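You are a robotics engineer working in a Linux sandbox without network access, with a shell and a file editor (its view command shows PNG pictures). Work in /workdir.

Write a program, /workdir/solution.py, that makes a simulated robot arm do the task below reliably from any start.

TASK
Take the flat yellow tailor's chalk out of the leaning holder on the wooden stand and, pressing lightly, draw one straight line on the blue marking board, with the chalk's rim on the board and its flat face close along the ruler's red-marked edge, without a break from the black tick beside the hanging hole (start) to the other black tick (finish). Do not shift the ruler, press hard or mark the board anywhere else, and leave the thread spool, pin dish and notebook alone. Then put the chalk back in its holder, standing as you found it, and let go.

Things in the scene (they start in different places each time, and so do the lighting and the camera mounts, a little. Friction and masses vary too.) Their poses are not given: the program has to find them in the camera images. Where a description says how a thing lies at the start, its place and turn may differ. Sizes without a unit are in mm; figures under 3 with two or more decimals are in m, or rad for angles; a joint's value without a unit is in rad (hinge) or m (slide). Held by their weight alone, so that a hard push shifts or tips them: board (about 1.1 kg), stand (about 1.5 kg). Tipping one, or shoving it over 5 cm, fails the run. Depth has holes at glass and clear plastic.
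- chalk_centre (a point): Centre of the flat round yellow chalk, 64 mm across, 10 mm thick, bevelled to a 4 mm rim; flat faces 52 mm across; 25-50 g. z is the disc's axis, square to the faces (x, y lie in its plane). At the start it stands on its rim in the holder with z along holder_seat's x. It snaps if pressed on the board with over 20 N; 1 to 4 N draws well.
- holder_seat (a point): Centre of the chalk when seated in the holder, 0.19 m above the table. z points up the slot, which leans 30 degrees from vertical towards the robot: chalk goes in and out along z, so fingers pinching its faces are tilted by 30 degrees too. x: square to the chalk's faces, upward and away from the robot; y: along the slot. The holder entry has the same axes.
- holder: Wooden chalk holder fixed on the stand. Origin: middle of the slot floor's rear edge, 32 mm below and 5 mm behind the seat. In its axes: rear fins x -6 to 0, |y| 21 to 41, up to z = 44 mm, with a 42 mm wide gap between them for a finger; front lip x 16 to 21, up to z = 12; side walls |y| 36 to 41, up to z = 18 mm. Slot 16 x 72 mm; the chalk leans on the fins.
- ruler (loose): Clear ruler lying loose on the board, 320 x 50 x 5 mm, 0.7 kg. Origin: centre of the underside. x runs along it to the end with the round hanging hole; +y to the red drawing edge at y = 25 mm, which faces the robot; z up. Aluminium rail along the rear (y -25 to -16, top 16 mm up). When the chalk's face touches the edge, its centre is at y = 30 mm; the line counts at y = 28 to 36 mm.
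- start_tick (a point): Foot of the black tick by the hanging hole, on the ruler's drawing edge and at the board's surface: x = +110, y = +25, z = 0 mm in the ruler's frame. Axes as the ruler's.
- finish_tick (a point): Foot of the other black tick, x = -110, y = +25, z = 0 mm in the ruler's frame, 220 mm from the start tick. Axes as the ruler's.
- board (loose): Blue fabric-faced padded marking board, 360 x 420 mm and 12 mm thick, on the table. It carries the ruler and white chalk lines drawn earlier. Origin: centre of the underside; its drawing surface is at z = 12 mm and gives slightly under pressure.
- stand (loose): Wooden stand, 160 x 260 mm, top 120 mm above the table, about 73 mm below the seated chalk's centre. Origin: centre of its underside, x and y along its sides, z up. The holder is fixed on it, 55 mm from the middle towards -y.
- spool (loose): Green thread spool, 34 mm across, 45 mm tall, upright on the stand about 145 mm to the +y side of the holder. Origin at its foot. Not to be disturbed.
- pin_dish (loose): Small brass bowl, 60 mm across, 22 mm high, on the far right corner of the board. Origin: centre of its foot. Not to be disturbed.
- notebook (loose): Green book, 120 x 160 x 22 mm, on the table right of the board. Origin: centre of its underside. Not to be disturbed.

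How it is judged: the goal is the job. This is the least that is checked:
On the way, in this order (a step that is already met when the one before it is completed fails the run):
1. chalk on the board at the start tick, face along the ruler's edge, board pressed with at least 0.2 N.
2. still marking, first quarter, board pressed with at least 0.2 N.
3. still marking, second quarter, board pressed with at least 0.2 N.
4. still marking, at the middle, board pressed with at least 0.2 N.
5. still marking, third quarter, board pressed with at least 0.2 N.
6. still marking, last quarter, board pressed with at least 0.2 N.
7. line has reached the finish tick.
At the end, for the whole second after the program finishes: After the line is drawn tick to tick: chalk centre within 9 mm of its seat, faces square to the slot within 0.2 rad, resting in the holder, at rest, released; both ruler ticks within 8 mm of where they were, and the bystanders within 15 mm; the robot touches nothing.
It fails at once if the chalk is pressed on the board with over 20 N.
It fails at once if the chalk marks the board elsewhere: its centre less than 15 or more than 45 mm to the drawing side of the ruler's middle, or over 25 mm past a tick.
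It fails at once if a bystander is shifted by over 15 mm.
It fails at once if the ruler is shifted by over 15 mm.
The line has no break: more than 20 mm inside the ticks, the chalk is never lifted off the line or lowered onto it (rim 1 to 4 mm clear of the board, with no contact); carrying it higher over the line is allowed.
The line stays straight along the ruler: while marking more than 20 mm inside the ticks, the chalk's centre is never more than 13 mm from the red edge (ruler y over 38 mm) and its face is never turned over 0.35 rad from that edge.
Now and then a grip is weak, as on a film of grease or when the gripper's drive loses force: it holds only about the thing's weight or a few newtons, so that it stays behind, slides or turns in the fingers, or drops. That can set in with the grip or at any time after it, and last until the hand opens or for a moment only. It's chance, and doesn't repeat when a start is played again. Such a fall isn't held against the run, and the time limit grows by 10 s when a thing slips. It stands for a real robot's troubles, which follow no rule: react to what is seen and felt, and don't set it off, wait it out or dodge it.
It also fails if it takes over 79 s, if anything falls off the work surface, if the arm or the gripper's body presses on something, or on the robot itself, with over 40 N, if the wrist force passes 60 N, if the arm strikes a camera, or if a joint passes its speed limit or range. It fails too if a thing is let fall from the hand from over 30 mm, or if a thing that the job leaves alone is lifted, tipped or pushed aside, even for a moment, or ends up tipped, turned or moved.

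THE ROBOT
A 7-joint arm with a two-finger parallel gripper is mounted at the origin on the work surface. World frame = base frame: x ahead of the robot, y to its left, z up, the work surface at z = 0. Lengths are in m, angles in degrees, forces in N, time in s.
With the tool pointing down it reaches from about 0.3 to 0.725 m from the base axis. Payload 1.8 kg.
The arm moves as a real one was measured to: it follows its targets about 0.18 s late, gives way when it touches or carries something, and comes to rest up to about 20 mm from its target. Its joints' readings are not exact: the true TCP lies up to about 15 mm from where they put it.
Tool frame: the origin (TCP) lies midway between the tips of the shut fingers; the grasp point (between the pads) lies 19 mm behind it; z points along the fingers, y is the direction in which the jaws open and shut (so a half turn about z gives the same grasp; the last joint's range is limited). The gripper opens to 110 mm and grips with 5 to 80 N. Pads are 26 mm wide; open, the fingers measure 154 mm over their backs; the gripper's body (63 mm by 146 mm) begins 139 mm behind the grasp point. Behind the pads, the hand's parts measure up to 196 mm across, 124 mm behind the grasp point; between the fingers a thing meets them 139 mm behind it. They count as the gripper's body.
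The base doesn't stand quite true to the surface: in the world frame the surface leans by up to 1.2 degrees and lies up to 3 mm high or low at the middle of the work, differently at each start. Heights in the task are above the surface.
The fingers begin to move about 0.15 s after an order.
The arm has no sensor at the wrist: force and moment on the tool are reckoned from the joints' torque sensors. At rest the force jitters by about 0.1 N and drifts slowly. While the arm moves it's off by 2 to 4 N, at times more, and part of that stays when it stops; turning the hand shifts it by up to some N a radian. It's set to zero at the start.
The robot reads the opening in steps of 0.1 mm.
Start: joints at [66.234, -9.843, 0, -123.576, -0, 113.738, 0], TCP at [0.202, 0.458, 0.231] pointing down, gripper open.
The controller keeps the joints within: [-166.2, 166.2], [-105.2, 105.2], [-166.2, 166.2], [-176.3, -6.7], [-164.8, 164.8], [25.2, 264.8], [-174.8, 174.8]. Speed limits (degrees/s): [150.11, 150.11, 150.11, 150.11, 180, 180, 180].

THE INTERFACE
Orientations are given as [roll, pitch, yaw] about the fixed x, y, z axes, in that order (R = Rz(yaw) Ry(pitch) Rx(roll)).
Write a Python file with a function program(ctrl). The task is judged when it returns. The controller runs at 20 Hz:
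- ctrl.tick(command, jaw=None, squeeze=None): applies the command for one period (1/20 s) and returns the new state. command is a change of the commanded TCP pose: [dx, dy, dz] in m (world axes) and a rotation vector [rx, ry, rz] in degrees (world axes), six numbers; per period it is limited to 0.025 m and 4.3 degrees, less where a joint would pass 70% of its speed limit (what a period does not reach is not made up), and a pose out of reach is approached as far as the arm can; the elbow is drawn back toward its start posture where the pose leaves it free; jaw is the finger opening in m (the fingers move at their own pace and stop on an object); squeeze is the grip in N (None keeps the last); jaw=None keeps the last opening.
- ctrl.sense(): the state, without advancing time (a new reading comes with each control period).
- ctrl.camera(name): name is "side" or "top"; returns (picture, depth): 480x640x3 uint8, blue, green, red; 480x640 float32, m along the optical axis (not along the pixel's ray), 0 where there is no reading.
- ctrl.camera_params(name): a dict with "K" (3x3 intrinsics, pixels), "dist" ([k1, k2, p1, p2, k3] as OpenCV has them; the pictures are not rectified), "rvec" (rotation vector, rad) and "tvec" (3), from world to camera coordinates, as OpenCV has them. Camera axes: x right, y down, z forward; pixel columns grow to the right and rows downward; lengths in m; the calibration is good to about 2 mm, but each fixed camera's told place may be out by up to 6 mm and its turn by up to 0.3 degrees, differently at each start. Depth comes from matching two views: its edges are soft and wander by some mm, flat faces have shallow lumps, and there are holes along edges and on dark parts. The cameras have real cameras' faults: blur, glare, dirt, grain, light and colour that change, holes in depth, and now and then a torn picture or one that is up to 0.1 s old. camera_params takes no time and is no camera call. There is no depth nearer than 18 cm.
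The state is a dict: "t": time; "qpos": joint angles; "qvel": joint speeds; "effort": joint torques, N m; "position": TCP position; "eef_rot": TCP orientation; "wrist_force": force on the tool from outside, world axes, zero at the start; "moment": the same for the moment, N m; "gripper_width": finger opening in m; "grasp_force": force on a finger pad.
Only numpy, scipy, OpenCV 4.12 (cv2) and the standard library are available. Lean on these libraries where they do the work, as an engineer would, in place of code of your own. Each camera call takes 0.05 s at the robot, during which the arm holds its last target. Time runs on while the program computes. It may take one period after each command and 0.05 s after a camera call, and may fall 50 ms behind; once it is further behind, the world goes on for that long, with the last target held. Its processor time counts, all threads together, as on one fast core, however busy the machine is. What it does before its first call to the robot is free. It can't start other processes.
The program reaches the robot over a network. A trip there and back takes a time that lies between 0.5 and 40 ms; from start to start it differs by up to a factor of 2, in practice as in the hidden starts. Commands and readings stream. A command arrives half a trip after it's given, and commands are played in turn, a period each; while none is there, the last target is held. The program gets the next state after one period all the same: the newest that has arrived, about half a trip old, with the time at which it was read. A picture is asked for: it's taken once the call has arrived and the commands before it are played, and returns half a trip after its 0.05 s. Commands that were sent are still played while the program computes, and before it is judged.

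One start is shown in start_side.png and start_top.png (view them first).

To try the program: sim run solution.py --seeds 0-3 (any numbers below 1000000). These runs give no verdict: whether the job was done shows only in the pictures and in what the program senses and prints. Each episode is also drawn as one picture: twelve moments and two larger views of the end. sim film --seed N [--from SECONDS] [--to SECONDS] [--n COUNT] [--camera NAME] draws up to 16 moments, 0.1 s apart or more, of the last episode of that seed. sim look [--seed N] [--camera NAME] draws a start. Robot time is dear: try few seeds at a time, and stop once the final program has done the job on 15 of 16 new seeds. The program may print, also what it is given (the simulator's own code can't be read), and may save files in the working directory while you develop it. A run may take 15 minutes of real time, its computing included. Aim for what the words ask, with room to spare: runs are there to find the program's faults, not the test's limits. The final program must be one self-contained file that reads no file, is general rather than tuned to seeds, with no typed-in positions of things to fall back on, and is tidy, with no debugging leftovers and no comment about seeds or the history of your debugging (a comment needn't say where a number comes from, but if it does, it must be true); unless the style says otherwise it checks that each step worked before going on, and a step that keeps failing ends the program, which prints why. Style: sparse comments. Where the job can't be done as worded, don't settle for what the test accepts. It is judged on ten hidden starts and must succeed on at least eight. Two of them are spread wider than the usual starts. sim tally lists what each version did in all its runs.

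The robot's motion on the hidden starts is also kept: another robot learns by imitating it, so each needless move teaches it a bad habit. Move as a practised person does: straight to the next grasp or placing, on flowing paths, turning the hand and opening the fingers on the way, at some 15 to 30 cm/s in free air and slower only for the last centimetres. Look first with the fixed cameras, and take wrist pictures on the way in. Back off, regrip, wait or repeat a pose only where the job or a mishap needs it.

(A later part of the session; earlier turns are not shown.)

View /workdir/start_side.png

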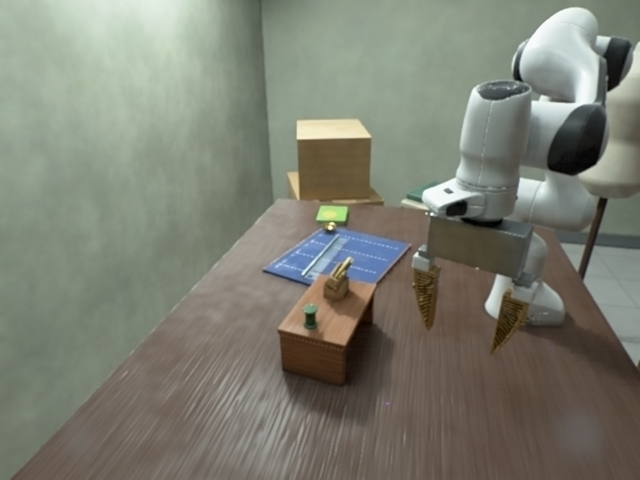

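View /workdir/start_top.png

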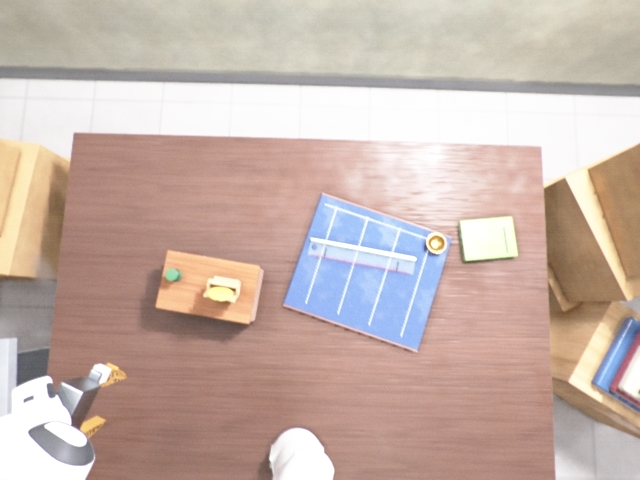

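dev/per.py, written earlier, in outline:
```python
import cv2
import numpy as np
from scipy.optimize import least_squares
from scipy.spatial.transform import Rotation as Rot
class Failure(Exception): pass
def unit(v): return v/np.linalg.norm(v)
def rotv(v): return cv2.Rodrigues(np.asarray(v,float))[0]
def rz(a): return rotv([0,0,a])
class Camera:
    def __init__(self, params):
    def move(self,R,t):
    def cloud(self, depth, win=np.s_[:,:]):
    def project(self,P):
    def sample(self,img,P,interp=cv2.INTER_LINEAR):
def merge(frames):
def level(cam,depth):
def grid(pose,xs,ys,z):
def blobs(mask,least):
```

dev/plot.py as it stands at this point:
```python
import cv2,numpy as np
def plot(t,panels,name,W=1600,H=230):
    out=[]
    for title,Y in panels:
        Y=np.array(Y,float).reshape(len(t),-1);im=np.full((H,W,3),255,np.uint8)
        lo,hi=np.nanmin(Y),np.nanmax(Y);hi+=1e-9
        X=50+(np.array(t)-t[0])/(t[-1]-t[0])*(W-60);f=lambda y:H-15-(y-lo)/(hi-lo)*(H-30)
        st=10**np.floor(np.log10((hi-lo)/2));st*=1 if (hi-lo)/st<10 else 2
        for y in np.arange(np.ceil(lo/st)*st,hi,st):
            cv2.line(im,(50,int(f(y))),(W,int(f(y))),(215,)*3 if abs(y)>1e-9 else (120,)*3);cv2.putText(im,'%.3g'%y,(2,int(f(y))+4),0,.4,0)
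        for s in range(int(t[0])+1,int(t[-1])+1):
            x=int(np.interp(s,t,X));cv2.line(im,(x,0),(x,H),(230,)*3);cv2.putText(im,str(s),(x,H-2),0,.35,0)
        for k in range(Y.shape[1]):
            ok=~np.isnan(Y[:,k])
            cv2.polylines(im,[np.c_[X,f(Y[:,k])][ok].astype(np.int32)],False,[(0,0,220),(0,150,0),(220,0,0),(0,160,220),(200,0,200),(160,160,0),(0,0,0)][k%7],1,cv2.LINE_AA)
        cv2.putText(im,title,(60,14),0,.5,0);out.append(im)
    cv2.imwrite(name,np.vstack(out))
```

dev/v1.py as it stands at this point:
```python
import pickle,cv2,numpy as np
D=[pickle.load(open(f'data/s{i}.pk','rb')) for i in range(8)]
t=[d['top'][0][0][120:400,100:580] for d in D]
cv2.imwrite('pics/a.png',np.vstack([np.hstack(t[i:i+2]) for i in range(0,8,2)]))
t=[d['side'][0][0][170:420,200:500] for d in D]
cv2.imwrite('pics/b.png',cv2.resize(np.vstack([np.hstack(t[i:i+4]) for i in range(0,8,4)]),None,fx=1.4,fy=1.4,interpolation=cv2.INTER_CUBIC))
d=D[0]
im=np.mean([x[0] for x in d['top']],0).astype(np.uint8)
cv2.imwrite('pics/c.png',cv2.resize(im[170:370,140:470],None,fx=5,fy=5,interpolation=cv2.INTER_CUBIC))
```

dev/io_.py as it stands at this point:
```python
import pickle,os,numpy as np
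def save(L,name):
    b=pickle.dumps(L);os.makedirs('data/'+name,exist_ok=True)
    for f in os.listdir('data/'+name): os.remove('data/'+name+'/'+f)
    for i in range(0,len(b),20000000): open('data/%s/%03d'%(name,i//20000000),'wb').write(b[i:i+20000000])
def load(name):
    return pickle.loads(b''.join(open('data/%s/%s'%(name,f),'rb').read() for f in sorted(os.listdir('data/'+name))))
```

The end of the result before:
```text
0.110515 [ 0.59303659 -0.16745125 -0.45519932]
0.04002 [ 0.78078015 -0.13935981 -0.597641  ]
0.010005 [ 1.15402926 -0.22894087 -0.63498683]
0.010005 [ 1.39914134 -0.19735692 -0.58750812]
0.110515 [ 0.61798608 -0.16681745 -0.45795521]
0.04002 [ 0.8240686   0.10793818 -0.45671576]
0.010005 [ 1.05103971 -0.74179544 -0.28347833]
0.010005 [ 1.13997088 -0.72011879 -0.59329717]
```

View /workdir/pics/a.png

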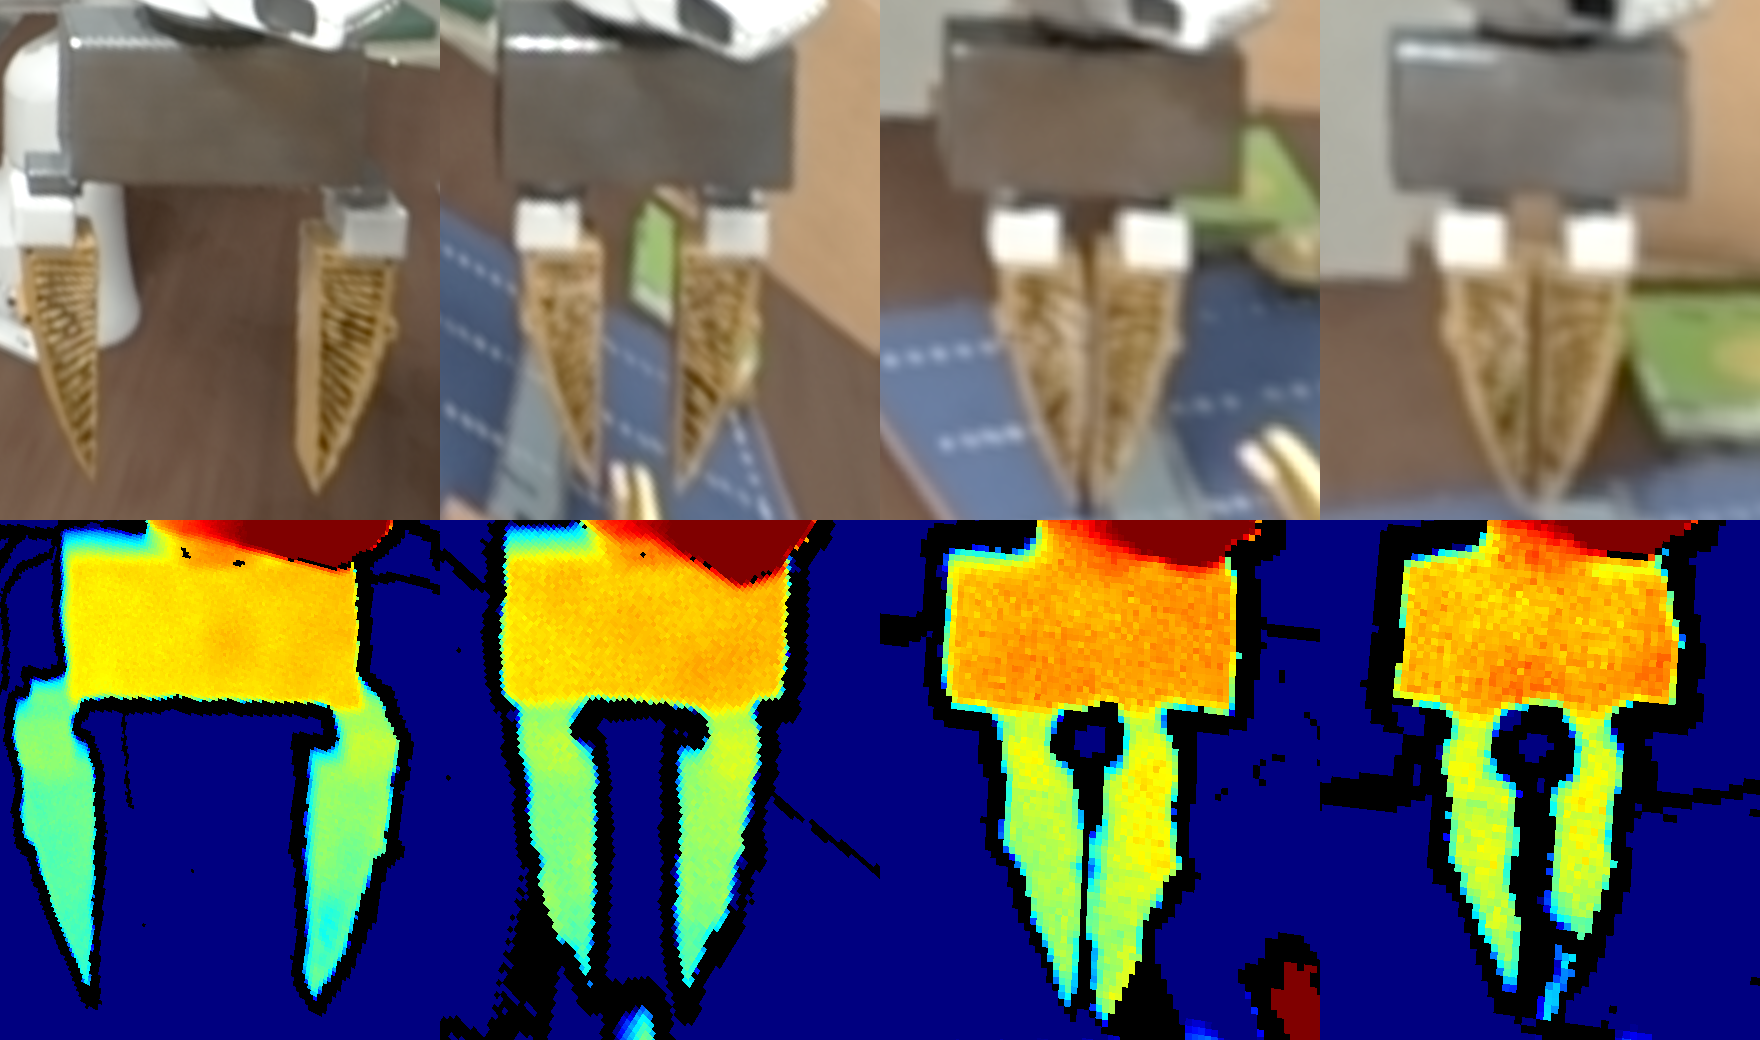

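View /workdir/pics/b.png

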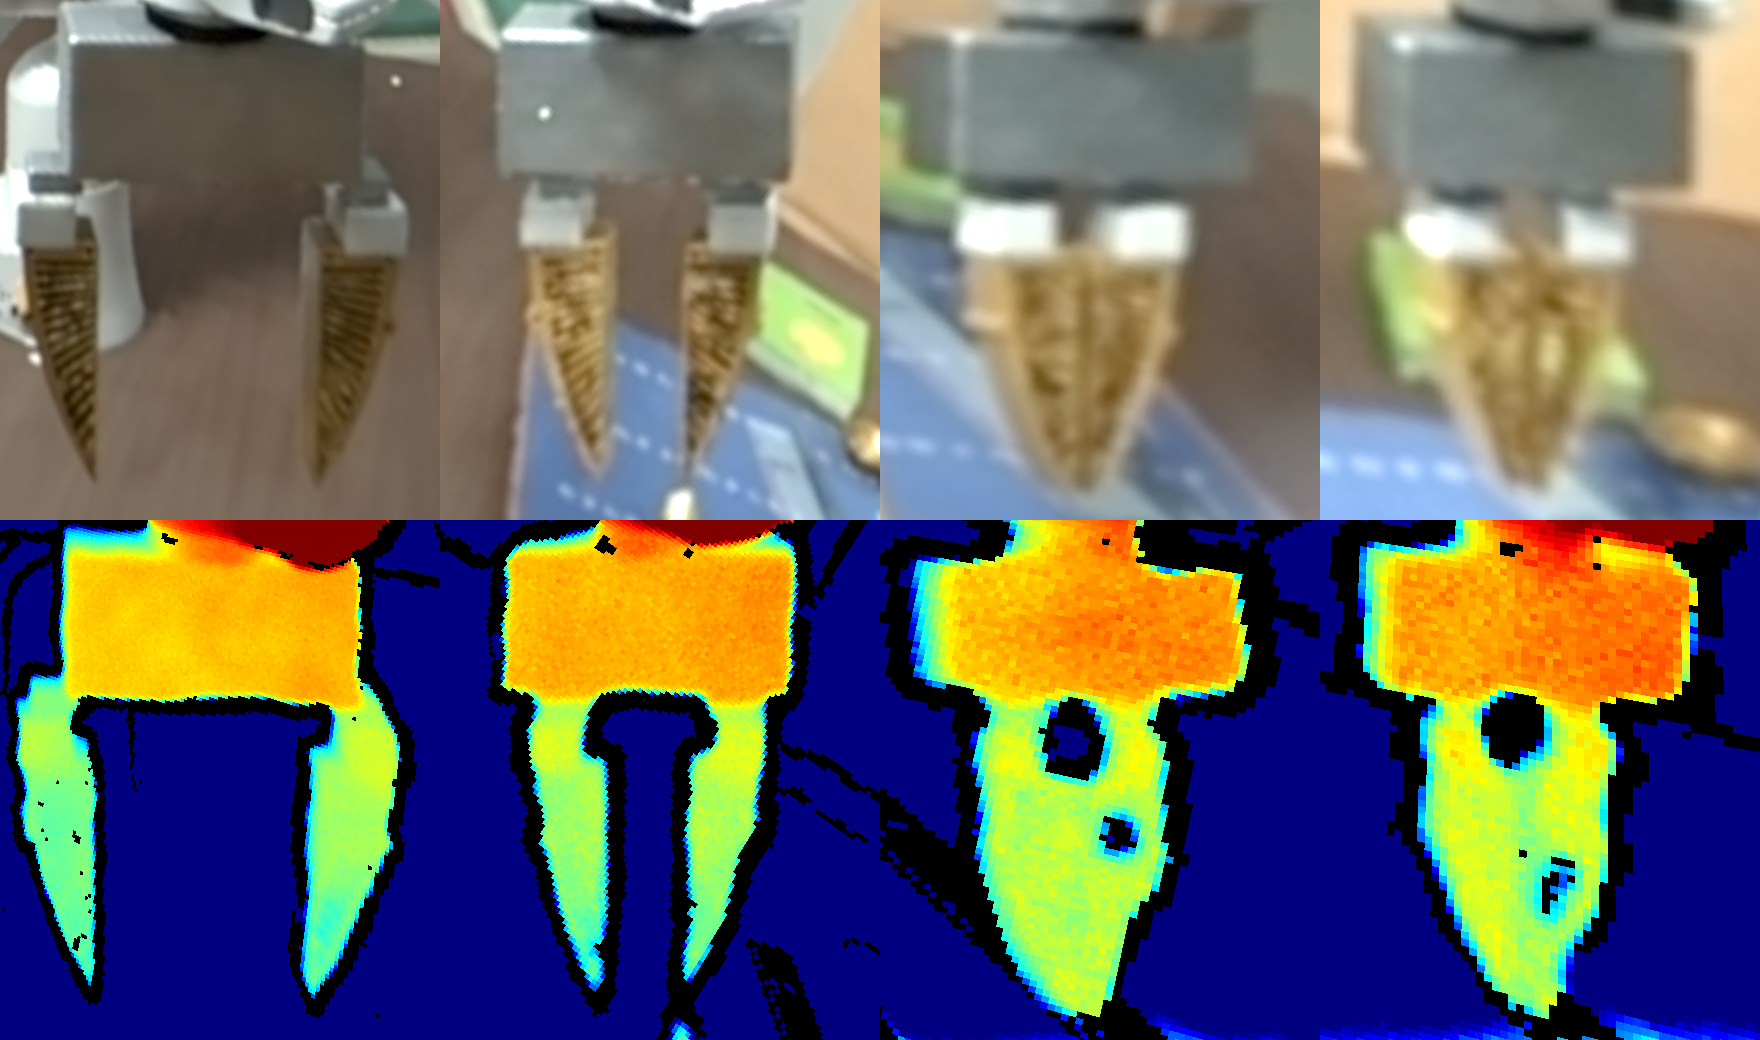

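```bash
cd /workdir; cat > dev/kin.py <<'E'
import numpy as np
DH=[(0,.333,0),(0,0,-90),(0,.316,90),(.0825,0,90),(-.0825,.384,-90),(0,0,90),(.088,0,90)]
def fk(q):
    T=np.eye(4);Z=[];O=[]
    for (a,d,al),th in zip(DH,np.radians(q)):
        al=np.radians(al);c,s,ca,sa=np.cos(th),np.sin(th),np.cos(al),np.sin(al)
        T=T@np.array([[c,-s,0,a],[s*ca,c*ca,-sa,-d*sa],[s*sa,c*sa,ca,d*ca],[0,0,0,1]]);Z.append(T[:3,2]);O.append(T[:3,3])
    return T,np.array(Z),np.array(O)
def jac(q,p):
    T,Z,O=fk(q);return np.vstack([np.cross(Z,p-O).T,Z.T])
E
cat > dev/v6.py <<'E'
import sys;sys.path.insert(0,'dev')
from per import *;from io_ import *;from kin import *;from plot import *
for n in('539','463','585'):
    L=load('e1_'+n);g=L['log'];t=np.array([x[2]['t'] for x in g]);S=lambda k:np.array([x[2][k] for x in g])
    T,_,_=fk(g[300][2]['qpos']);print(T[:3,:3].T@(g[300][2]['position']-T[:3,3]),np.diff(t)[:8])
    A=[];b=[]
    for i,(p,R,s) in enumerate(g):
        e=np.r_[p-s['position'],Rot.from_matrix(R@Rot.from_euler('xyz',s['eef_rot'],degrees=True).as_matrix().T).as_rotvec()]
        J=jac(s['qpos'],s['position']);v=np.radians(s['qvel']);W=np.array([1,1,1,.3,.3,.3])
        mov=abs(s['qvel'])>.5
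        if abs(s['qvel']).max()>25 or i<2 or abs(s['qvel']-g[i-2][2]['qvel']).max()>1.5: continue
        M=np.c_[J*np.sign(v),J*v,J[:,[1,3,5]]]*W[:,None];e=e*W
        if (~mov).any():
            Js=J[:,~mov]*W[:,None];Pn=np.eye(6)-Js@np.linalg.pinv(Js);M=Pn@M;e=Pn@e
        A.append(M);b.append(e)
    A=np.vstack(A);b=np.concatenate(b);c=np.linalg.lstsq(A,b,rcond=None)[0]
    print('fric deg',np.degrees(c[:7]).round(2),'lag',c[7:14].round(3),'sag',np.degrees(c[14:]).round(2),'rms',(b-A@c).std(),b.std())
E
python3 dev/v6.py
```

```text
[6.92654883e-16 2.80748336e-16 3.48300000e-01] [0.05 0.05 0.05 0.05 0.05 0.05 0.05 0.05]
fric deg [ 0.01  0.81 -0.17  0.56  0.47  0.54  1.23] lag [0.24  0.31  0.202 0.39  0.254 0.592 0.235] sag [-0.31  0.43 -0.12] rms 0.0008660193904208042 0.004361695074630936
[ 6.96270299e-16 -8.76981257e-17  3.48300000e-01] [0.05 0.05 0.05 0.05 0.05 0.05 0.05 0.05]
fric deg [-0.7   0.99 -1.    0.5   0.54  1.13  1.5 ] lag [0.436 0.144 0.412 0.385 0.184 0.306 0.138] sag [-0.33  0.14 -0.06] rms 0.000650009842523818 0.003192001830272383
[7.47144096e-16 1.48276024e-16 3.48300000e-01] [0.05 0.05 0.05 0.05 0.05 0.05 0.05 0.05]
fric deg [-0.46  1.34 -1.07  0.72  0.95  1.06  2.22] lag [ 0.316 -0.032  0.173  0.342 -0.08   0.318 -0.021] sag [ 0.44  1.88 -0.8 ] rms 0.0010943451551850888 0.004240694639332068
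```

```bash
cd /workdir; cat >> dev/per.py <<'E'

def peak(v):
    i=int(np.clip(np.argmax(v),1,len(v)-2)); a,b,c=v[i-1:i+2]
    return i+np.clip(.5*(a-c)/min(a-2*b+c,-1e-9),-1,1)

def stand_box(cam,depth):
    w=np.s_[::2,::2]
    P=cam.cloud(depth)
    for b in blobs((abs(P[...,2]-.12)<.008)&(depth>0),1200):
        pose,w,h=box(P[b][:,:2])
        if abs(w-.16)<.02 and abs(h-.26)<.03: return pose,P[b]
    raise Failure("stand not found")

def shifted(pose,dx,dy,da):
    return pose+np.r_[(rz(pose[2])@[dx,dy,0])[:2],da]

def find_stand(cam,img,depth):
    pose,_=stand_box(cam,depth)
    d=np.arange(-.007,.0071,.0005)
    def edge(strip):
        return np.interp(peak(np.linalg.norm(np.gradient(strip,axis=0),axis=1)),range(len(d)),d)
    for _ in range(2):
        e=np.array([[edge(cam.sample(img,grid(pose,x+d,y+np.linspace(-.05,.05,30),.12)).mean(0)) for y in(-.065,.065)] for x in(-.08,.08)])
        f=[edge(cam.sample(img,grid(pose,np.linspace(-.07,.07,40),y+d,.12)).mean(1)) for y in(-.13,.13)]
        pose=shifted(pose,e.mean(),np.mean(f),(e[:,0]-e[:,1]).mean()/.13)
    return pose,e,f

def find_ruler(cam,img,depth):
    hole=cv2.morphologyEx((depth==0).astype(np.uint8),cv2.MORPH_CLOSE,np.ones((3,3)))
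    for b in blobs(cv2.morphologyEx(hole,cv2.MORPH_OPEN,np.ones((5,5))),500):
        ray=cam.rays[b]@cam.R
        pose,w,h=box((cam.C+ray*((.017-cam.C[2])/ray[:,2:]))[:,:2])
        if abs(h-.32)<.025 and abs(w-.045)<.02: break
    else: raise Failure("ruler not found")
    pose=shifted(pose,.004,0,np.pi/2)
    d=np.arange(-.012,.0121,.0005); xs=np.arange(-.15,.15,.001)
    for _ in range(2):
        rail=cam.sample(img,grid(pose,xs,d-.0205,.028))[...,1:].mean(2).reshape(len(d),10,-1).mean(2)
        rail=cv2.GaussianBlur(rail,(1,0),sigmaX=0,sigmaY=6,borderType=cv2.BORDER_REPLICATE)
        y=np.interp([peak(r) for r in rail.T],range(len(d)),d);x=xs.reshape(10,-1).mean(1)
        a,b=least_squares(lambda c:c[0]*x+c[1]-y,[0,0],loss='cauchy',f_scale=.0005).x
        tick=sum(cam.sample(img,grid(pose,x+d,np.linspace(-.005,.018,16),.017)).mean((0,2)) for x in(-.11,.11))
        pose=shifted(pose,np.interp(peak(-tick),range(len(d)),d),b,a)
    return pose,(y-a*x-b).std()

def hull_box(x,y,z): return np.array([(a,b,c) for a in x for b in y for c in z])
def finger_parts(gap):
    f=np.array([(s*x,y,z) for s in(-1,1) for x,y,z in[(.011,0,0),(.011,.002,0),(.013,.017,-.032),(.013,.035,-.08),(.013,.038,-.118),(.013,0,-.118)]])
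    m=hull_box((-.016,.016),(.011,.041),(-.139,-.117))
    return [(p+[0,gap/2,0])*[1,s,1] for p in(f,m) for s in(-1,1)]
def silhouette(cam,parts,u0,v0,w,h):
    m=np.zeros((h*4,w*4),np.uint8)
    for p in parts:
        q=((cam.project(p)-[u0,v0]+.5)*4-.5)*16
        cv2.fillConvexPoly(m,cv2.convexHull(q.round().astype(np.int32)),255,shift=4)
    return cv2.resize(m,(w,h),interpolation=cv2.INTER_AREA).astype(np.float32)/255
def window(cam,pts,pad):
    uv=cam.project(pts);lo=np.maximum(uv.min(0).astype(int)-pad,0);hi=np.minimum(uv.max(0).astype(int)+pad,[640,480])
    return lo[0],lo[1],hi[0]-lo[0],hi[1]-lo[1]
def see_hand(cam,depth,p,R,gap):
    body=hull_box((-.0315,.0315),(-.073,.073),(-.228,-.158))
    for it in range(3):
        parts=[q@R.T+p for q in finger_parts(gap)]
        u,v,w,h=window(cam,np.vstack(parts),16);win=np.s_[v:v+h,u:u+w]
        Q=(cam.cloud(depth,win)-p)@R
        near=(abs(Q[...,0])<.04)&(abs(Q[...,1])<gap/2+.065)&(Q[...,2]>-.19)&(Q[...,2]<.015)
        seen=np.where(depth[win]>0,near,.35).astype(np.float32)
        sil=silhouette(cam,parts+[body@R.T+p],u,v,w,h)
        blur=lambda a:cv2.GaussianBlur(a,(0,0),1.2)
        use=cv2.dilate(silhouette(cam,parts[:2],u,v,w,h),np.ones((11,11)))[10:-10,10:-10]
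        cost=cv2.matchTemplate(blur(seen),blur(sil)[10:-10,10:-10],cv2.TM_SQDIFF,mask=use)
        j,i=np.unravel_index(cost.argmin(),cost.shape)
        du,dv=peak(-cost[j])-10,peak(-cost[:,i])-10
        c=p-.05*R[:,2]-cam.C;ray=unit(c)
        face=hull_box((.013,),(0,),(0,))
        core=cv2.erode(silhouette(cam,[q[(q-p)@R[:,0]>0] for q in parts[:2]],u,v,w,h),np.ones((4,4)))>.9
        core=np.roll(core,(j-10,i-10),(0,1))&near
        d=cam.R.T@[du,dv,0]*(cam.R[2]@c)/cam.K[0,0]
        d+=ray*(np.median(Q[core][:,0])-.013-d@R[:,0])/(ray@R[:,0])
        p=p+d
    return p,cost.min()/use.sum()
def align_side(cam,depth,stand):
    _,P=stand_box(cam,depth)
    Q=(P-[*stand[:2],0])@rz(stand[2])
    xs=[np.mean([q.min(),q.max()]) for y in np.arange(-.11,.12,.015) for q in[Q[abs(Q[:,1]-y)<.0075,0]] if len(q) and np.ptp(q)>.145]
    P=cam.cloud(depth)[depth>0];Q=(P-[*stand[:2],0])@rz(stand[2])
    e=Q[(abs(Q[:,0])<.06)&(abs(Q[:,1]-.13)<.025)&(abs(Q[:,2]-.07)<.035),1]
    d=np.array([np.median(xs),np.median(e)-.13,0])
    cam.move(np.eye(3),-rz(stand[2])@d);return d
E
cat > dev/v7.py <<'E'
import pickle,sys,time;sys.path.insert(0,'dev')
from per import *;from io_ import *
np.set_printoptions(precision=1,suppress=True)
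def draw(cam,img,parts,c,r=45,k=5):
    u,v=cam.project(c).astype(int);a=cv2.resize(img[v-r:v+r,u-r:u+r],None,fx=k,fy=k,interpolation=cv2.INTER_CUBIC);a=(255*(a/np.percentile(a,99.5)).clip(0,1)**.8).astype(np.uint8)
    for p in parts: cv2.polylines(a,[cv2.convexHull((((cam.project(p)-[u-r,v-r]+.5)*k-.5)*16).astype(np.int32))],True,(0,0,255),1,cv2.LINE_AA,4)
    return a
th=np.linspace(0,2*np.pi,24,endpoint=False)
disc=np.vstack([np.c_[np.full(24,x),r*np.cos(th),r*np.sin(th)] for x,r in((-.005,.026),(.005,.026),(-.002,.032),(.002,.032))])
if __name__=='__main__':
  rows=[];r2=[]
  for i in range(8):
    d=pickle.load(open(f'data/s{i}.pk','rb'));t0=time.process_time()
    cam=Camera(d['top_p']);img,dep=merge(d['top'][:4]);level(cam,dep)
    sp,e,f=find_stand(cam,img,dep);rp,rr=find_ruler(cam,img,dep)
    sc=Camera(d['side_p']);im2,de2=merge(d['side'][:3]);level(sc,de2);a=align_side(sc,de2,sp)
    s=d['s'];p,q=see_hand(sc,de2,s['position'],Rot.from_euler('xyz',s['eef_rot'],degrees=True).as_matrix(),s['gripper_width'])
    red=cam.sample(img,grid(rp,np.arange(-.13,.13,.001),np.arange(.012,.035,.0005),.017)).mean(1)
    print(i,e.ravel()*1e3,np.array(f)*1e3,np.degrees(sp[2]-stand_box(cam,dep)[0][2]).round(2),'rail',round(rr*1e3,2),'red',round(12+.5*peak(red[:,2]-red[:,1]),1),'side',a*1e3,'hand',(p-s['position'])*1e3,round(q,3),round(time.process_time()-t0,2))
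    H=rz(sp[2])@rotv([0,-np.pi/6,0]);seat=np.r_[sp[:2],.193]+rz(sp[2])@[-.008,-.055,0]
    rows.append(np.vstack([draw(cam,img,[disc@H.T+seat],seat,20,6),draw(sc,im2,[disc@H.T+seat],seat,20,6)]))
  cv2.imwrite('pics/a.png',np.hstack(rows))
  for n in('539','463','585'):
    L=load('e1_'+n);cam=Camera(L['top_p']);img,dep=merge(L['top']);level(cam,dep);sp,e,f=find_stand(cam,img,dep)
    sc=Camera(L['side_p']);im2,de2=merge(L['side'][:3]);level(sc,de2);a=align_side(sc,de2,sp);r=[]
    for k,(s,f) in enumerate(L['shots']):
        R=Rot.from_euler('xyz',s['eef_rot'],degrees=True).as_matrix();im,de=f['side'][2]
        p,q=see_hand(sc,de,s['position'],R,s['gripper_width']);print(n,k,(p-s['position'])*1e3,round(q,3))
        if k in(0,1,3,7): r.append(draw(sc,merge(f['side'])[0],[x@R.T+p for x in finger_parts(s['gripper_width'])],p-.06*R[:,2]))
    r2.append(np.hstack(r))
  cv2.imwrite('pics/b.png',np.vstack(r2))
E
python3 dev/v7.py
```

View /workdir/pics/a.png

View /workdir/pics/b.png

```text
0 [-0.3 -0.4  0.3  0.4] [-0.   0.1] -0.4 rail 0.12 red 23.3 side [-4.7 -6.   0. ] hand [ -3.1   0.6 -16. ] 0.016 0.4
1 [-0.4  0.2  0.3 -0.4] [ 0.4 -0.3] -0.18 rail 0.11 red 21.7 side [  4.9 -11.1   0. ] hand [-17.5   3.6 -15.5] 0.013 0.36
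2 [-0.4  0.5  0.1 -0.2] [-0.2  0.2] -0.15 rail 0.12 red 23.0 side [-0.3  3.   0. ] hand [  1.8   0.4 -15. ] 0.017 0.4
3 [ 0.1  0.6 -0.1 -0.6] [ 0.6 -0.7] 0.32 rail 0.05 red 22.9 side [0.6 3.3 0. ] hand [-1.4 -6.9 -0.5] 0.019 0.34
4 [-0.4 -1.5  0.4  1.4] [ 0.7 -0.9] 0.34 rail 0.12 red 22.1 side [5.3 3.  0. ] hand [-15.1  -9.1 -16.9] 0.016 0.44
5 [-0.  -0.7 -0.2  0.6] [-0.4  0.4] 0.13 rail 0.14 red 22.5 side [-0.4 -1.1  0. ] hand [ -6.8   1.5 -17. ] 0.013 0.37
6 [ 0.  -0.3 -0.   0.1] [ 0.7 -0.7] 0.33 rail 0.18 red 22.1 side [5.7 7.9 0. ] hand [-15.4  -8.5 -18.3] 0.016 0.39
7 [-0.4 -0.6  0.5  0.5] [ 0.  -0.1] 0.29 rail 0.09 red 23.9 side [1.2 4.8 0. ] hand [ -4.5  -3.  -15.2] 0.015 0.41
539 0 [  1.2   2.5 -13. ] 0.02
539 1 [  0.7   2.2 -12.5] 0.021
539 2 [ -0.7   3.2 -11.4] 0.02
539 3 [ 1.8  4.2 -9.9] 0.013
539 4 [  5.6  -3.2 -11.3] 0.061
539 5 [  8.3 -16.1 -30.6] 0.155
539 6 [  9.4 -17.2  -1.9] 0.134
539 7 [ 2.8  4.9 -8.4] 0.025
539 8 [ 2.1  4.6 -6.9] 0.015
463 0 [-16.4   5.2  -9.9] 0.015
463 1 [-16.6   5.5  -9.2] 0.015
463 2 [-17.2   4.6 -10.1] 0.019
463 3 [-14.3  13.1  -9.6] 0.014
463 4 [-11.7  14.4 -11.5] 0.02
463 5 [-11.6  13.4  -8.2] 0.024
463 6 [-8.8 13.6 -9.9] 0.019
463 7 [-11.3  11.6 -11. ] 0.013
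463 8 [-14.1  11.1  -9.9] 0.015
585 0 [  2.9   4.4 -12.6] 0.019
585 1 [  2.7   3.9 -11.1] 0.019
585 2 [  2.    4.5 -12.2] 0.02
585 3 [  4.3   8.3 -11.2] 0.017
585 4 [  6.2   8.7 -11.6] 0.029
585 5 [ 6.4  8.6 -4.5] 0.02
585 6 [10.9  6.2 -3.7] 0.034
585 7 [ 9.   8.6 -5.7] 0.012
585 8 [ 4.9  6.9 -9.6] 0.018
```

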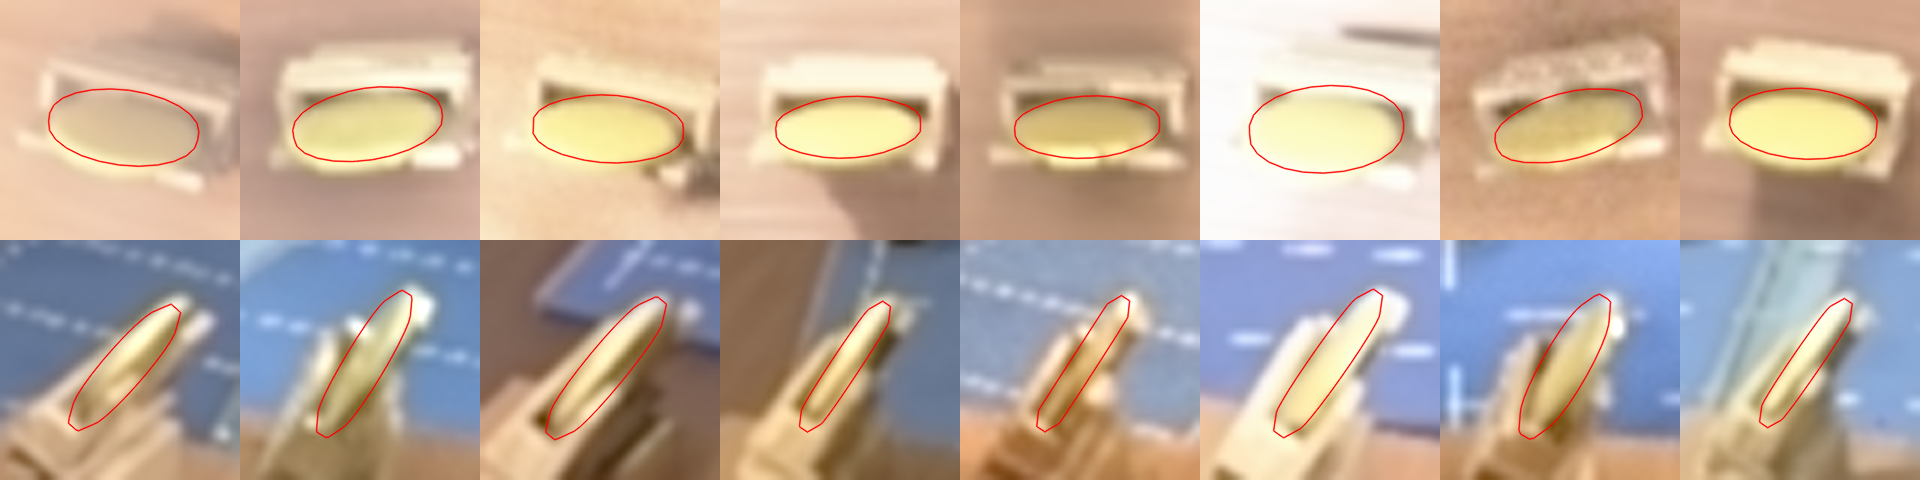

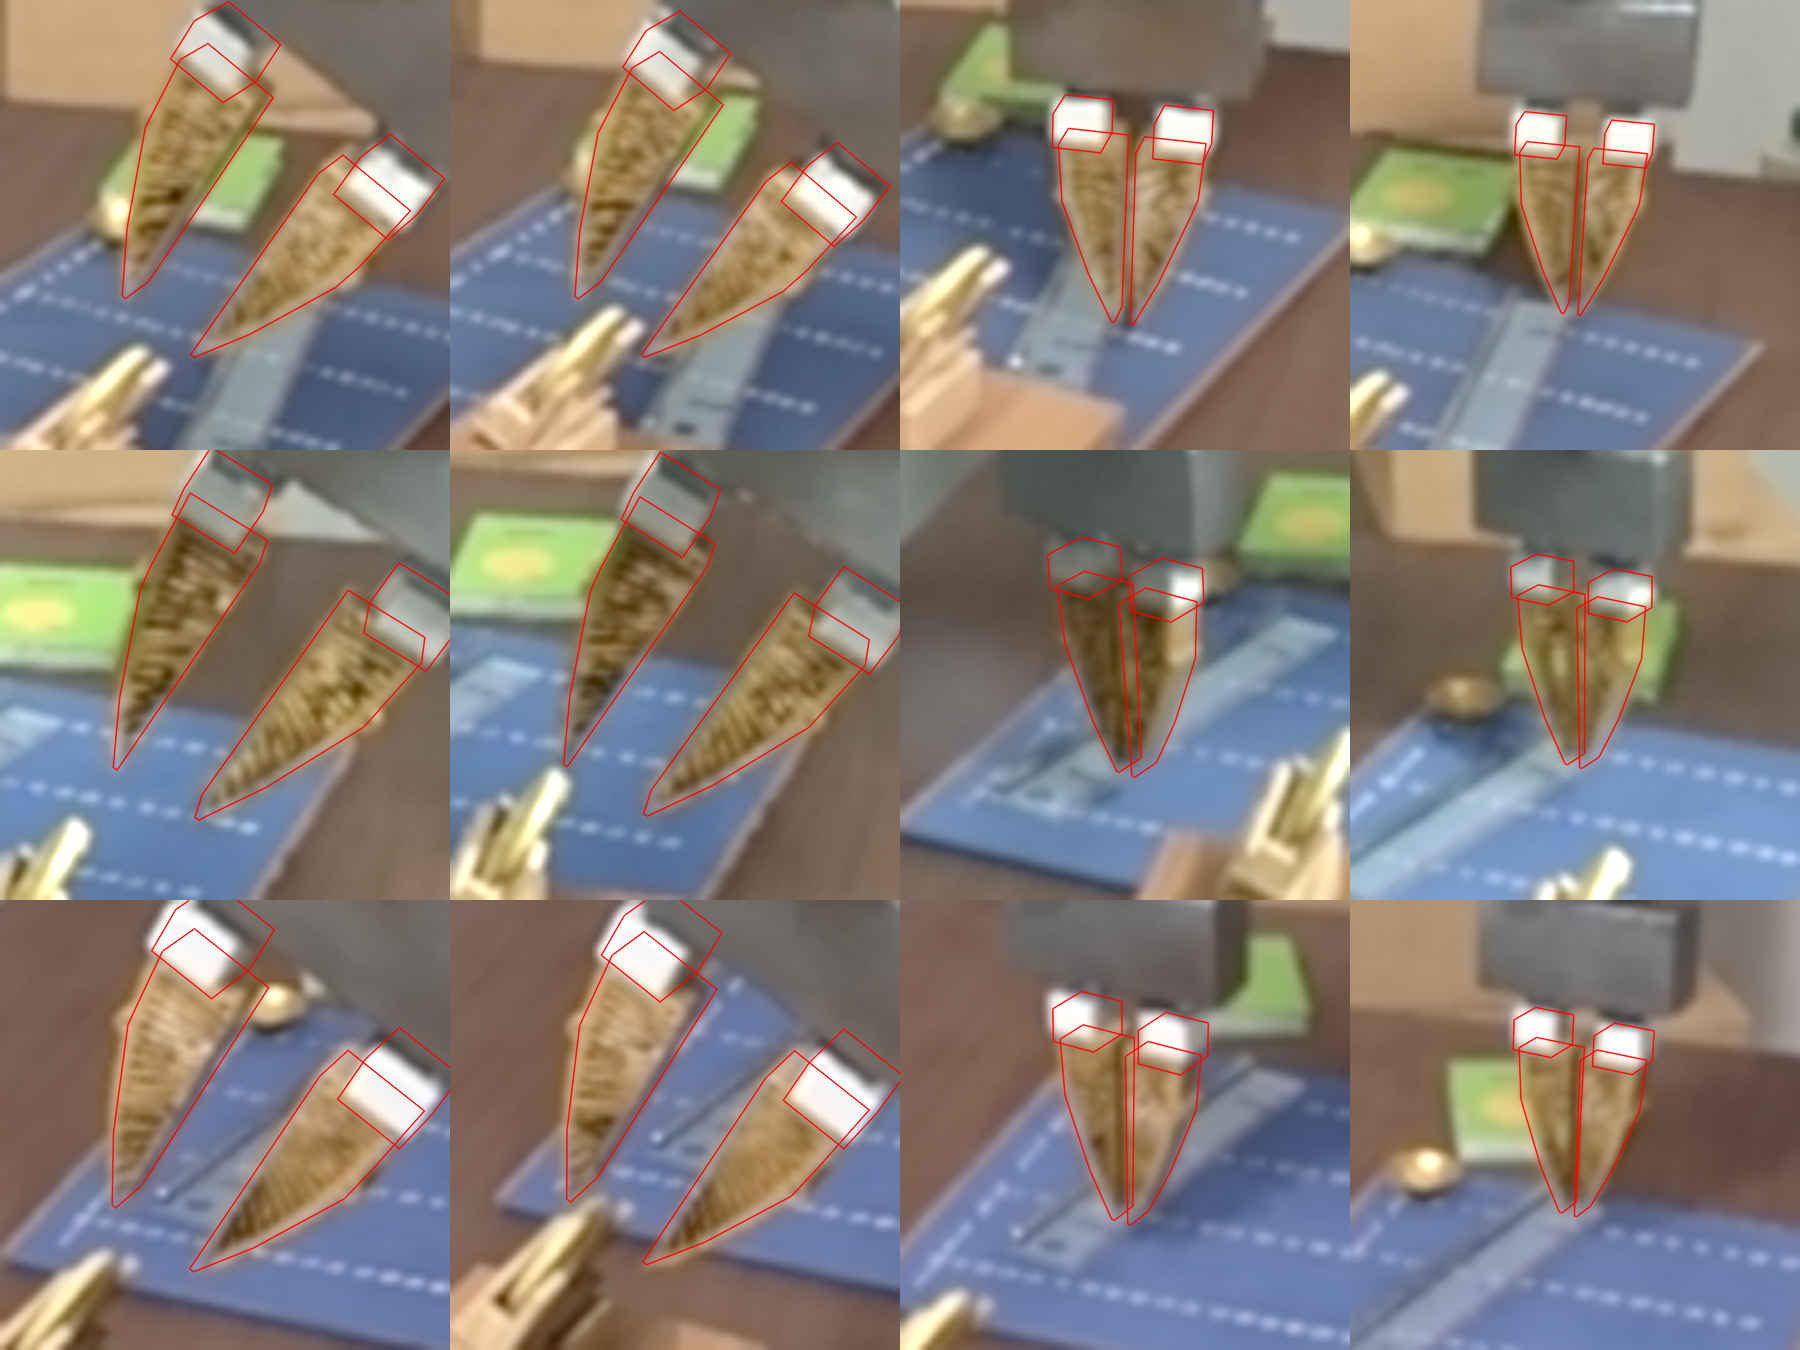

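```bash
cd /workdir; cat > dev/wrap.py <<'E'

import pickle as _pk, os as _os
_prog=program
class _Proxy:
    def __init__(s,c): s.c=c;s.L={'log':[],'pics':[],'notes':NOTES}
    def tick(s,cmd,jaw=None,squeeze=None):
        if 'inject' in globals(): jaw,squeeze=inject(s,jaw,squeeze)
        st=s.c.tick(cmd,jaw=jaw,squeeze=squeeze);a=globals().get('ARM')
        s.L['log'].append((np.array(cmd),jaw,st,{k:np.array(v) for k,v in vars(a).items() if isinstance(v,(np.ndarray,float))} if a else {}));return st
    def sense(s): return s.c.sense()
    def camera_params(s,n): s.L[n+'_p']=s.c.camera_params(n);return s.L[n+'_p']
    def camera(s,n):
        f=s.c.camera(n);s.L['pics'].append((n,f,s.c.sense()));return f
NOTES=[]
_ai=Arm.__init__
def _init(self,*a,**k):
    globals()['ARM']=self;_ai(self,*a,**k)
Arm.__init__=_init
def _spy(owner,name):
    f=getattr(owner,name) if owner else globals()[name]
    def g(*a,**k):
        t=_P.c.sense()['t'];r=f(*a,**k);NOTES.append((name,t,len(_P.L['pics']),[x for x in a if isinstance(x,(np.ndarray,float)) and np.size(x)<20],r if not hasattr(r,'__dict__') else None));return r
    setattr(owner,name,g) if owner else globals().__setitem__(name,g)
for _n in ('see_hand','see_chalk','find_stand','find_ruler','level'):
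    if _n in globals(): _spy(None,_n)
for _n in [n for n in vars(Job) if not n.startswith('_') and callable(getattr(Job,n))]:
    if _n in globals().get('SPY',('pick','carry','touch_down','draw','put_back','regrip','rescue')): _spy(Job,_n)
def program(ctrl):
    global _P
    _P=_Proxy(ctrl)
    try: _prog(_P)
    finally:
        T=ctrl.sense()['t'];L=_P.L
        L['end']={c:[ctrl.camera(c) for _ in range(2)] for c in('top','side')}
        name='r%04d'%(abs(L['top_p']['tvec'][0]*1e6+L['top_p']['tvec'][1]*1e7)%10000)
        b=_pk.dumps(L);_os.makedirs('data/'+name,exist_ok=True)
        for f in _os.listdir('data/'+name): _os.remove('data/'+name+'/'+f)
        for i in range(0,len(b),20000000): open('data/%s/%03d'%(name,i//20000000),'wb').write(b[i:i+20000000])
        print('LOG',name,'T=%.1f'%T)
E
cat > dev/m0.py <<'E'
from scipy.ndimage import uniform_filter1d
DT=.05
def rotvec(R): return Rot.from_matrix(R).as_rotvec()
UP=np.array([0,0,1.])
class Arm:
    def __init__(s,ctrl,R,t):
        s.ctrl,s.Rt,s.tt=ctrl,R,t
        s.bias=np.zeros(3);s.read(ctrl.sense())
        s.cmd=s.raw.copy();s.cmd_R=s.R.copy();s.ref=s.raw.copy();s.ref_R=s.R.copy()
        s.model=s.raw.copy();s.trim=np.zeros(3);s.err=np.zeros(3)
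    def read(s,st):
        s.t=st['t'];s.raw=s.Rt@st['position']+s.tt
        s.R=s.Rt@Rot.from_euler('xyz',st['eef_rot'],degrees=True).as_matrix()
        s.F=s.Rt@st['wrist_force'];s.gap=st['gripper_width'];s.grip=st['grasp_force']
    @property
    def p(s): return s.raw+s.bias
    @property
    def goal(s): return s.ref+s.bias
    def step(s,p=None,R=None,servo=(1,1,1),jaw=None,squeeze=None):
        last=s.ref
        if p is not None: s.ref=p-s.bias
        if R is not None: s.ref_R=R
        speed=np.linalg.norm(s.ref-last)/DT
        e=s.err*servo/(1+(speed/.12)**2)
        s.trim=np.clip(s.trim+6*DT*e,-.025,.025)
        cmd=s.ref+s.trim+.7*e
        d=cmd-s.cmd;d*=min(1,.024/max(np.linalg.norm(d),1e-9))
        w=rotvec(s.ref_R@s.cmd_R.T);t=s.t
        s.read(s.ctrl.tick(np.r_[s.Rt.T@d,np.degrees(s.Rt.T@w)],jaw=jaw,squeeze=squeeze))
        s.cmd=s.cmd+d;s.cmd_R=s.ref_R
        s.model=s.model+(.7*last+.3*s.ref-s.model)*(1-np.exp(-(s.t-t)/.15))
        s.err=s.model-s.raw
    def look(s,name):
        f=s.ctrl.camera(name);t=s.t;s.read(s.ctrl.sense())
        s.model=s.model+(s.ref-s.model)*(1-np.exp(-(s.t-t)/.15));s.err=s.model-s.raw
        return f
    def move(s,pts,R=None,speed=.28,slow=(0,0),turn=(0,0),jaw=None):
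        pts=np.vstack([s.goal,pts]);a=np.r_[0,np.cumsum(np.linalg.norm(np.diff(pts,axis=0),axis=1))];L=a[-1]
        u=np.linspace(0,L,max(int(L/.001),2));P=np.array([np.interp(u,a,c) for c in pts.T]).T
        if len(pts)>2:
            k=40;P=np.pad(P,((2*k,2*k),(0,0)),'reflect',reflect_type='odd')
            P=uniform_filter1d(uniform_filter1d(P,k+1,axis=0),k+1,axis=0)[2*k:-2*k]
        R0=s.ref_R;w=rotvec((R0 if R is None else R)@R0.T)
        x=0;v=0
        while x<L:
            lim=[speed,v+.6*DT,np.sqrt(.01**2+2*.4*(L-x))]
            if slow[0]:lim.append(np.sqrt(.07**2+1.2*max(x-slow[0],0)))
            if slow[1]:lim.append(np.sqrt(.06**2+.8*max(L-x-slow[1],0)))
            v=min(lim);x=min(x+v*DT,L)
            f=np.clip((x-turn[0])/(L-sum(turn)),0,1)
            s.step(np.array([np.interp(x,u,c) for c in P.T]),rotv(w*f*f*(3-2*f))@R0,jaw=jaw)
    def settle(s,tol,limit=1.):
        for _ in range(int(limit/DT)):
            if np.linalg.norm(s.ref-s.raw)<tol: return
            s.step()
class Job:
    def __init__(j,ctrl):
        j.top,j.side=Camera(ctrl.camera_params('top')),Camera(ctrl.camera_params('side'))
        img,dep=merge([ctrl.camera('top') for _ in range(4)]);_,de2=merge([ctrl.camera('side') for _ in range(3)])
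        j.arm=a=Arm(ctrl,*level(j.top,dep));level(j.side,de2)
        j.stand=find_stand(j.top,img,dep)[0];j.ruler=find_ruler(j.top,img,dep)[0];align_side(j.side,de2,j.stand)
        a.bias=see_hand(j.side,de2,a.p-[0,0,.008],a.R,a.gap)[0]-a.raw
        j.H=rz(j.stand[2])@rotv([0,-np.pi/6,0]);j.seat=np.r_[j.stand[:2],.193]+rz(j.stand[2])@[-.0117,-.055,0]
        j.G=j.H[:,[1,0,2]]*[1,1,-1];j.Rr=rz(j.ruler[2])
    def W(j,x,y,z): return np.r_[j.ruler[:2],.012]+j.Rr@[x,y,z]
    def fix(j):
        a=j.arm;r=[see_hand(j.side,a.look('side')[1],a.p,a.R,a.gap)[0]-a.raw for _ in range(2)];a.bias=np.mean(r,0);print('bias',np.round(np.array(r)*1e3,1).tolist())
    def pick(j):
        a=j.arm;h=lambda x,z:j.seat+j.H@[x,0,z]
        a.move([h(0,.11),h(.002,.06)],j.G,jaw=.036,turn=(0,.04));a.settle(.004);j.fix()
        a.move([h(.002,-.011)],speed=.08);a.settle(.001);a.look('side');a.look('top')
        for i in range(14): a.step(jaw=0,squeeze=30,servo=(0,0,0))
        j.held=a.raw.copy();a.look('side');a.look('top')
    def carry(j):
        a=j.arm
        ray=j.top.C-j.W(-.11,.03,.03);tilt=np.arctan2(ray@j.Rr[:,0],ray[2])+np.radians(13);print('tilt',np.degrees(tilt))
        j.D=rotv(j.Rr[:,1]*tilt)@(j.Rr*[1,-1,-1]);j.o=j.D[:,2]*.011
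        a.move([j.seat+j.H@[.002,0,.06],j.W(.115,.035,.21),j.W(.115,.035,.032+.015)+j.o],j.D,slow=(.025,0),turn=(.05,.03));a.settle(.002)
        j.fix();a.look('top');a.look('top')
    def draw(j):
        a=j.arm;a.move([j.W(.115,.034,.032+.012)+j.o]);a.settle(.001);Fs=[];p=a.goal
        for i in range(60):
            p=p-UP*.012*DT;a.step(p);Fs.append(a.F)
            if i>=6:
                if i==6:F0=np.mean(Fs,0)
                if a.F[2]-F0[2]>2:break
        print('touch z',a.p-j.o,F0);a.F0=F0
        t0=a.t;i=0;p0=p;z=0
        while True:
            t=a.t;x=np.clip((a.t-t0-.4)*.05,0,.23);i+=1
            a.step(p0-j.Rr[:,0]*x+UP*z,servo=(1,1,0))
            z+=.002*(a.F[2]-F0[2]-3)*(a.t-t)
            if i%10==0:a.look('top')
            if i%20==5:a.look('side')
            if x>=.23 and a.t-t0>5.4:break
    def put_back(j):
        a=j.arm;a.ref=a.ref.copy();g=j.held+a.bias
        a.move([a.goal+UP*.12,j.W(.115,.035,.23),g+j.H[:,2]*.1,g+j.H[:,2]*.05],j.G,turn=(.03,.07));a.settle(.002);a.look('top');a.look('side')
        a.move([g+j.H@[-.001,0,.001]],speed=.06);a.settle(.001)
        for i in range(10):a.step(jaw=.036,servo=(0,0,0))
        a.move([g+j.H[:,2]*.08],speed=.15);a.settle(.004)
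def program(ctrl):
    j=Job(ctrl);j.pick();j.carry();j.draw();j.put_back()
E
cat > dev/show.py <<'E'
import sys;sys.path.insert(0,'dev')
from per import *;from io_ import *;from plot import *
for n in sys.argv[1:]:
    L=load(n);g=L['log'];t=[x[2]['t'] for x in g];S=lambda k:np.array([x[2][k] for x in g]);A=lambda k:np.array([x[3][k] for x in g])
    rp=[x[4] for x in L['notes'] if x[0]=='find_ruler'][0];rp=rp[0] if isinstance(rp,tuple) else rp;Rr=rz(rp[2])
    P=(A('raw')+A('bias')-[*rp[:2],.012])@Rr
    plot(t,[('pos ruler frame',P),('y-30,z-22 mm',np.clip((P[:,1:]-[.03,.022])*1e3,-8,8)),('err mm',np.clip(A('err')@Rr*1e3,-6,6)),('trim',A('trim')@Rr*1e3),('F',A('F')@Rr),('gap,grip',np.c_[S('gripper_width').clip(0,.04)*1e3,S('grasp_force')])],f'pics/{n}.png',W=1800)
E
cat dev/per.py dev/m0.py dev/wrap.py > dev/t.py; sim run dev/t.py --seeds 0-2
```

```text
seed 0: ran (28.79 s, 0.25 s of it while the program computed)
  peaks (forces smoothed over 0.04 s; joint_speed as a share of its limit): {'wrist_N': 9.54, 'joint_speed': 0.31}
  printed:
    bias [[-0.6, -0.5, -8.7], [-1.5, 0.0, -12.9]]
    tilt 25.30817318951789
    bias [[-3.0, -4.5, -19.4], [0.0, -0.8, -10.3]]
    touch z [ 0.46954505 -0.09401429  0.03290417] [-3.88076881 -0.94991237 -4.03532623]
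    LOG r8428 T=27.1
seed 1: ran (29.56 s, 0.28 s of it while the program computed)
  peaks (forces smoothed over 0.04 s; joint_speed as a share of its limit): {'wrist_N': 4.74, 'joint_speed': 0.51}
  printed:
    bias [[-12.9, 5.1, -9.0], [-14.5, 5.4, -10.6]]
    tilt 18.291558132014245
    bias [[-12.6, 6.9, -25.8], [-12.1, 4.3, -28.6]]
    touch z [ 0.64006762 -0.01077989  0.02382295] [ 1.5187477   1.64363407 -0.0765146 ]
    LOG r6709 T=27.9
seed 2: ran (29.39 s, 0.33 s of it while the program computed)
  peaks (forces smoothed over 0.04 s; joint_speed as a share of its limit): {'wrist_N': 11.99, 'joint_speed': 0.24}
  printed:
    bias [[0.9, -2.3, -2.5], [3.0, -2.0, -7.6]]
    tilt 22.942371864591546
    bias [[-2.0, -8.0, -31.1], [-1.0, -3.2, -26.7]]
    touch z [ 0.57996903 -0.06885532  0.0196817 ] [ 0.79529632  0.19170095 -0.45389718]
    LOG r6913 T=27.6
seed 0 drawn, picture: /workdir/pics/film_17_0.png
seed 1 drawn, picture: /workdir/pics/film_17_1.png
seed 2 drawn, picture: /workdir/pics/film_17_2.png
3 run
```

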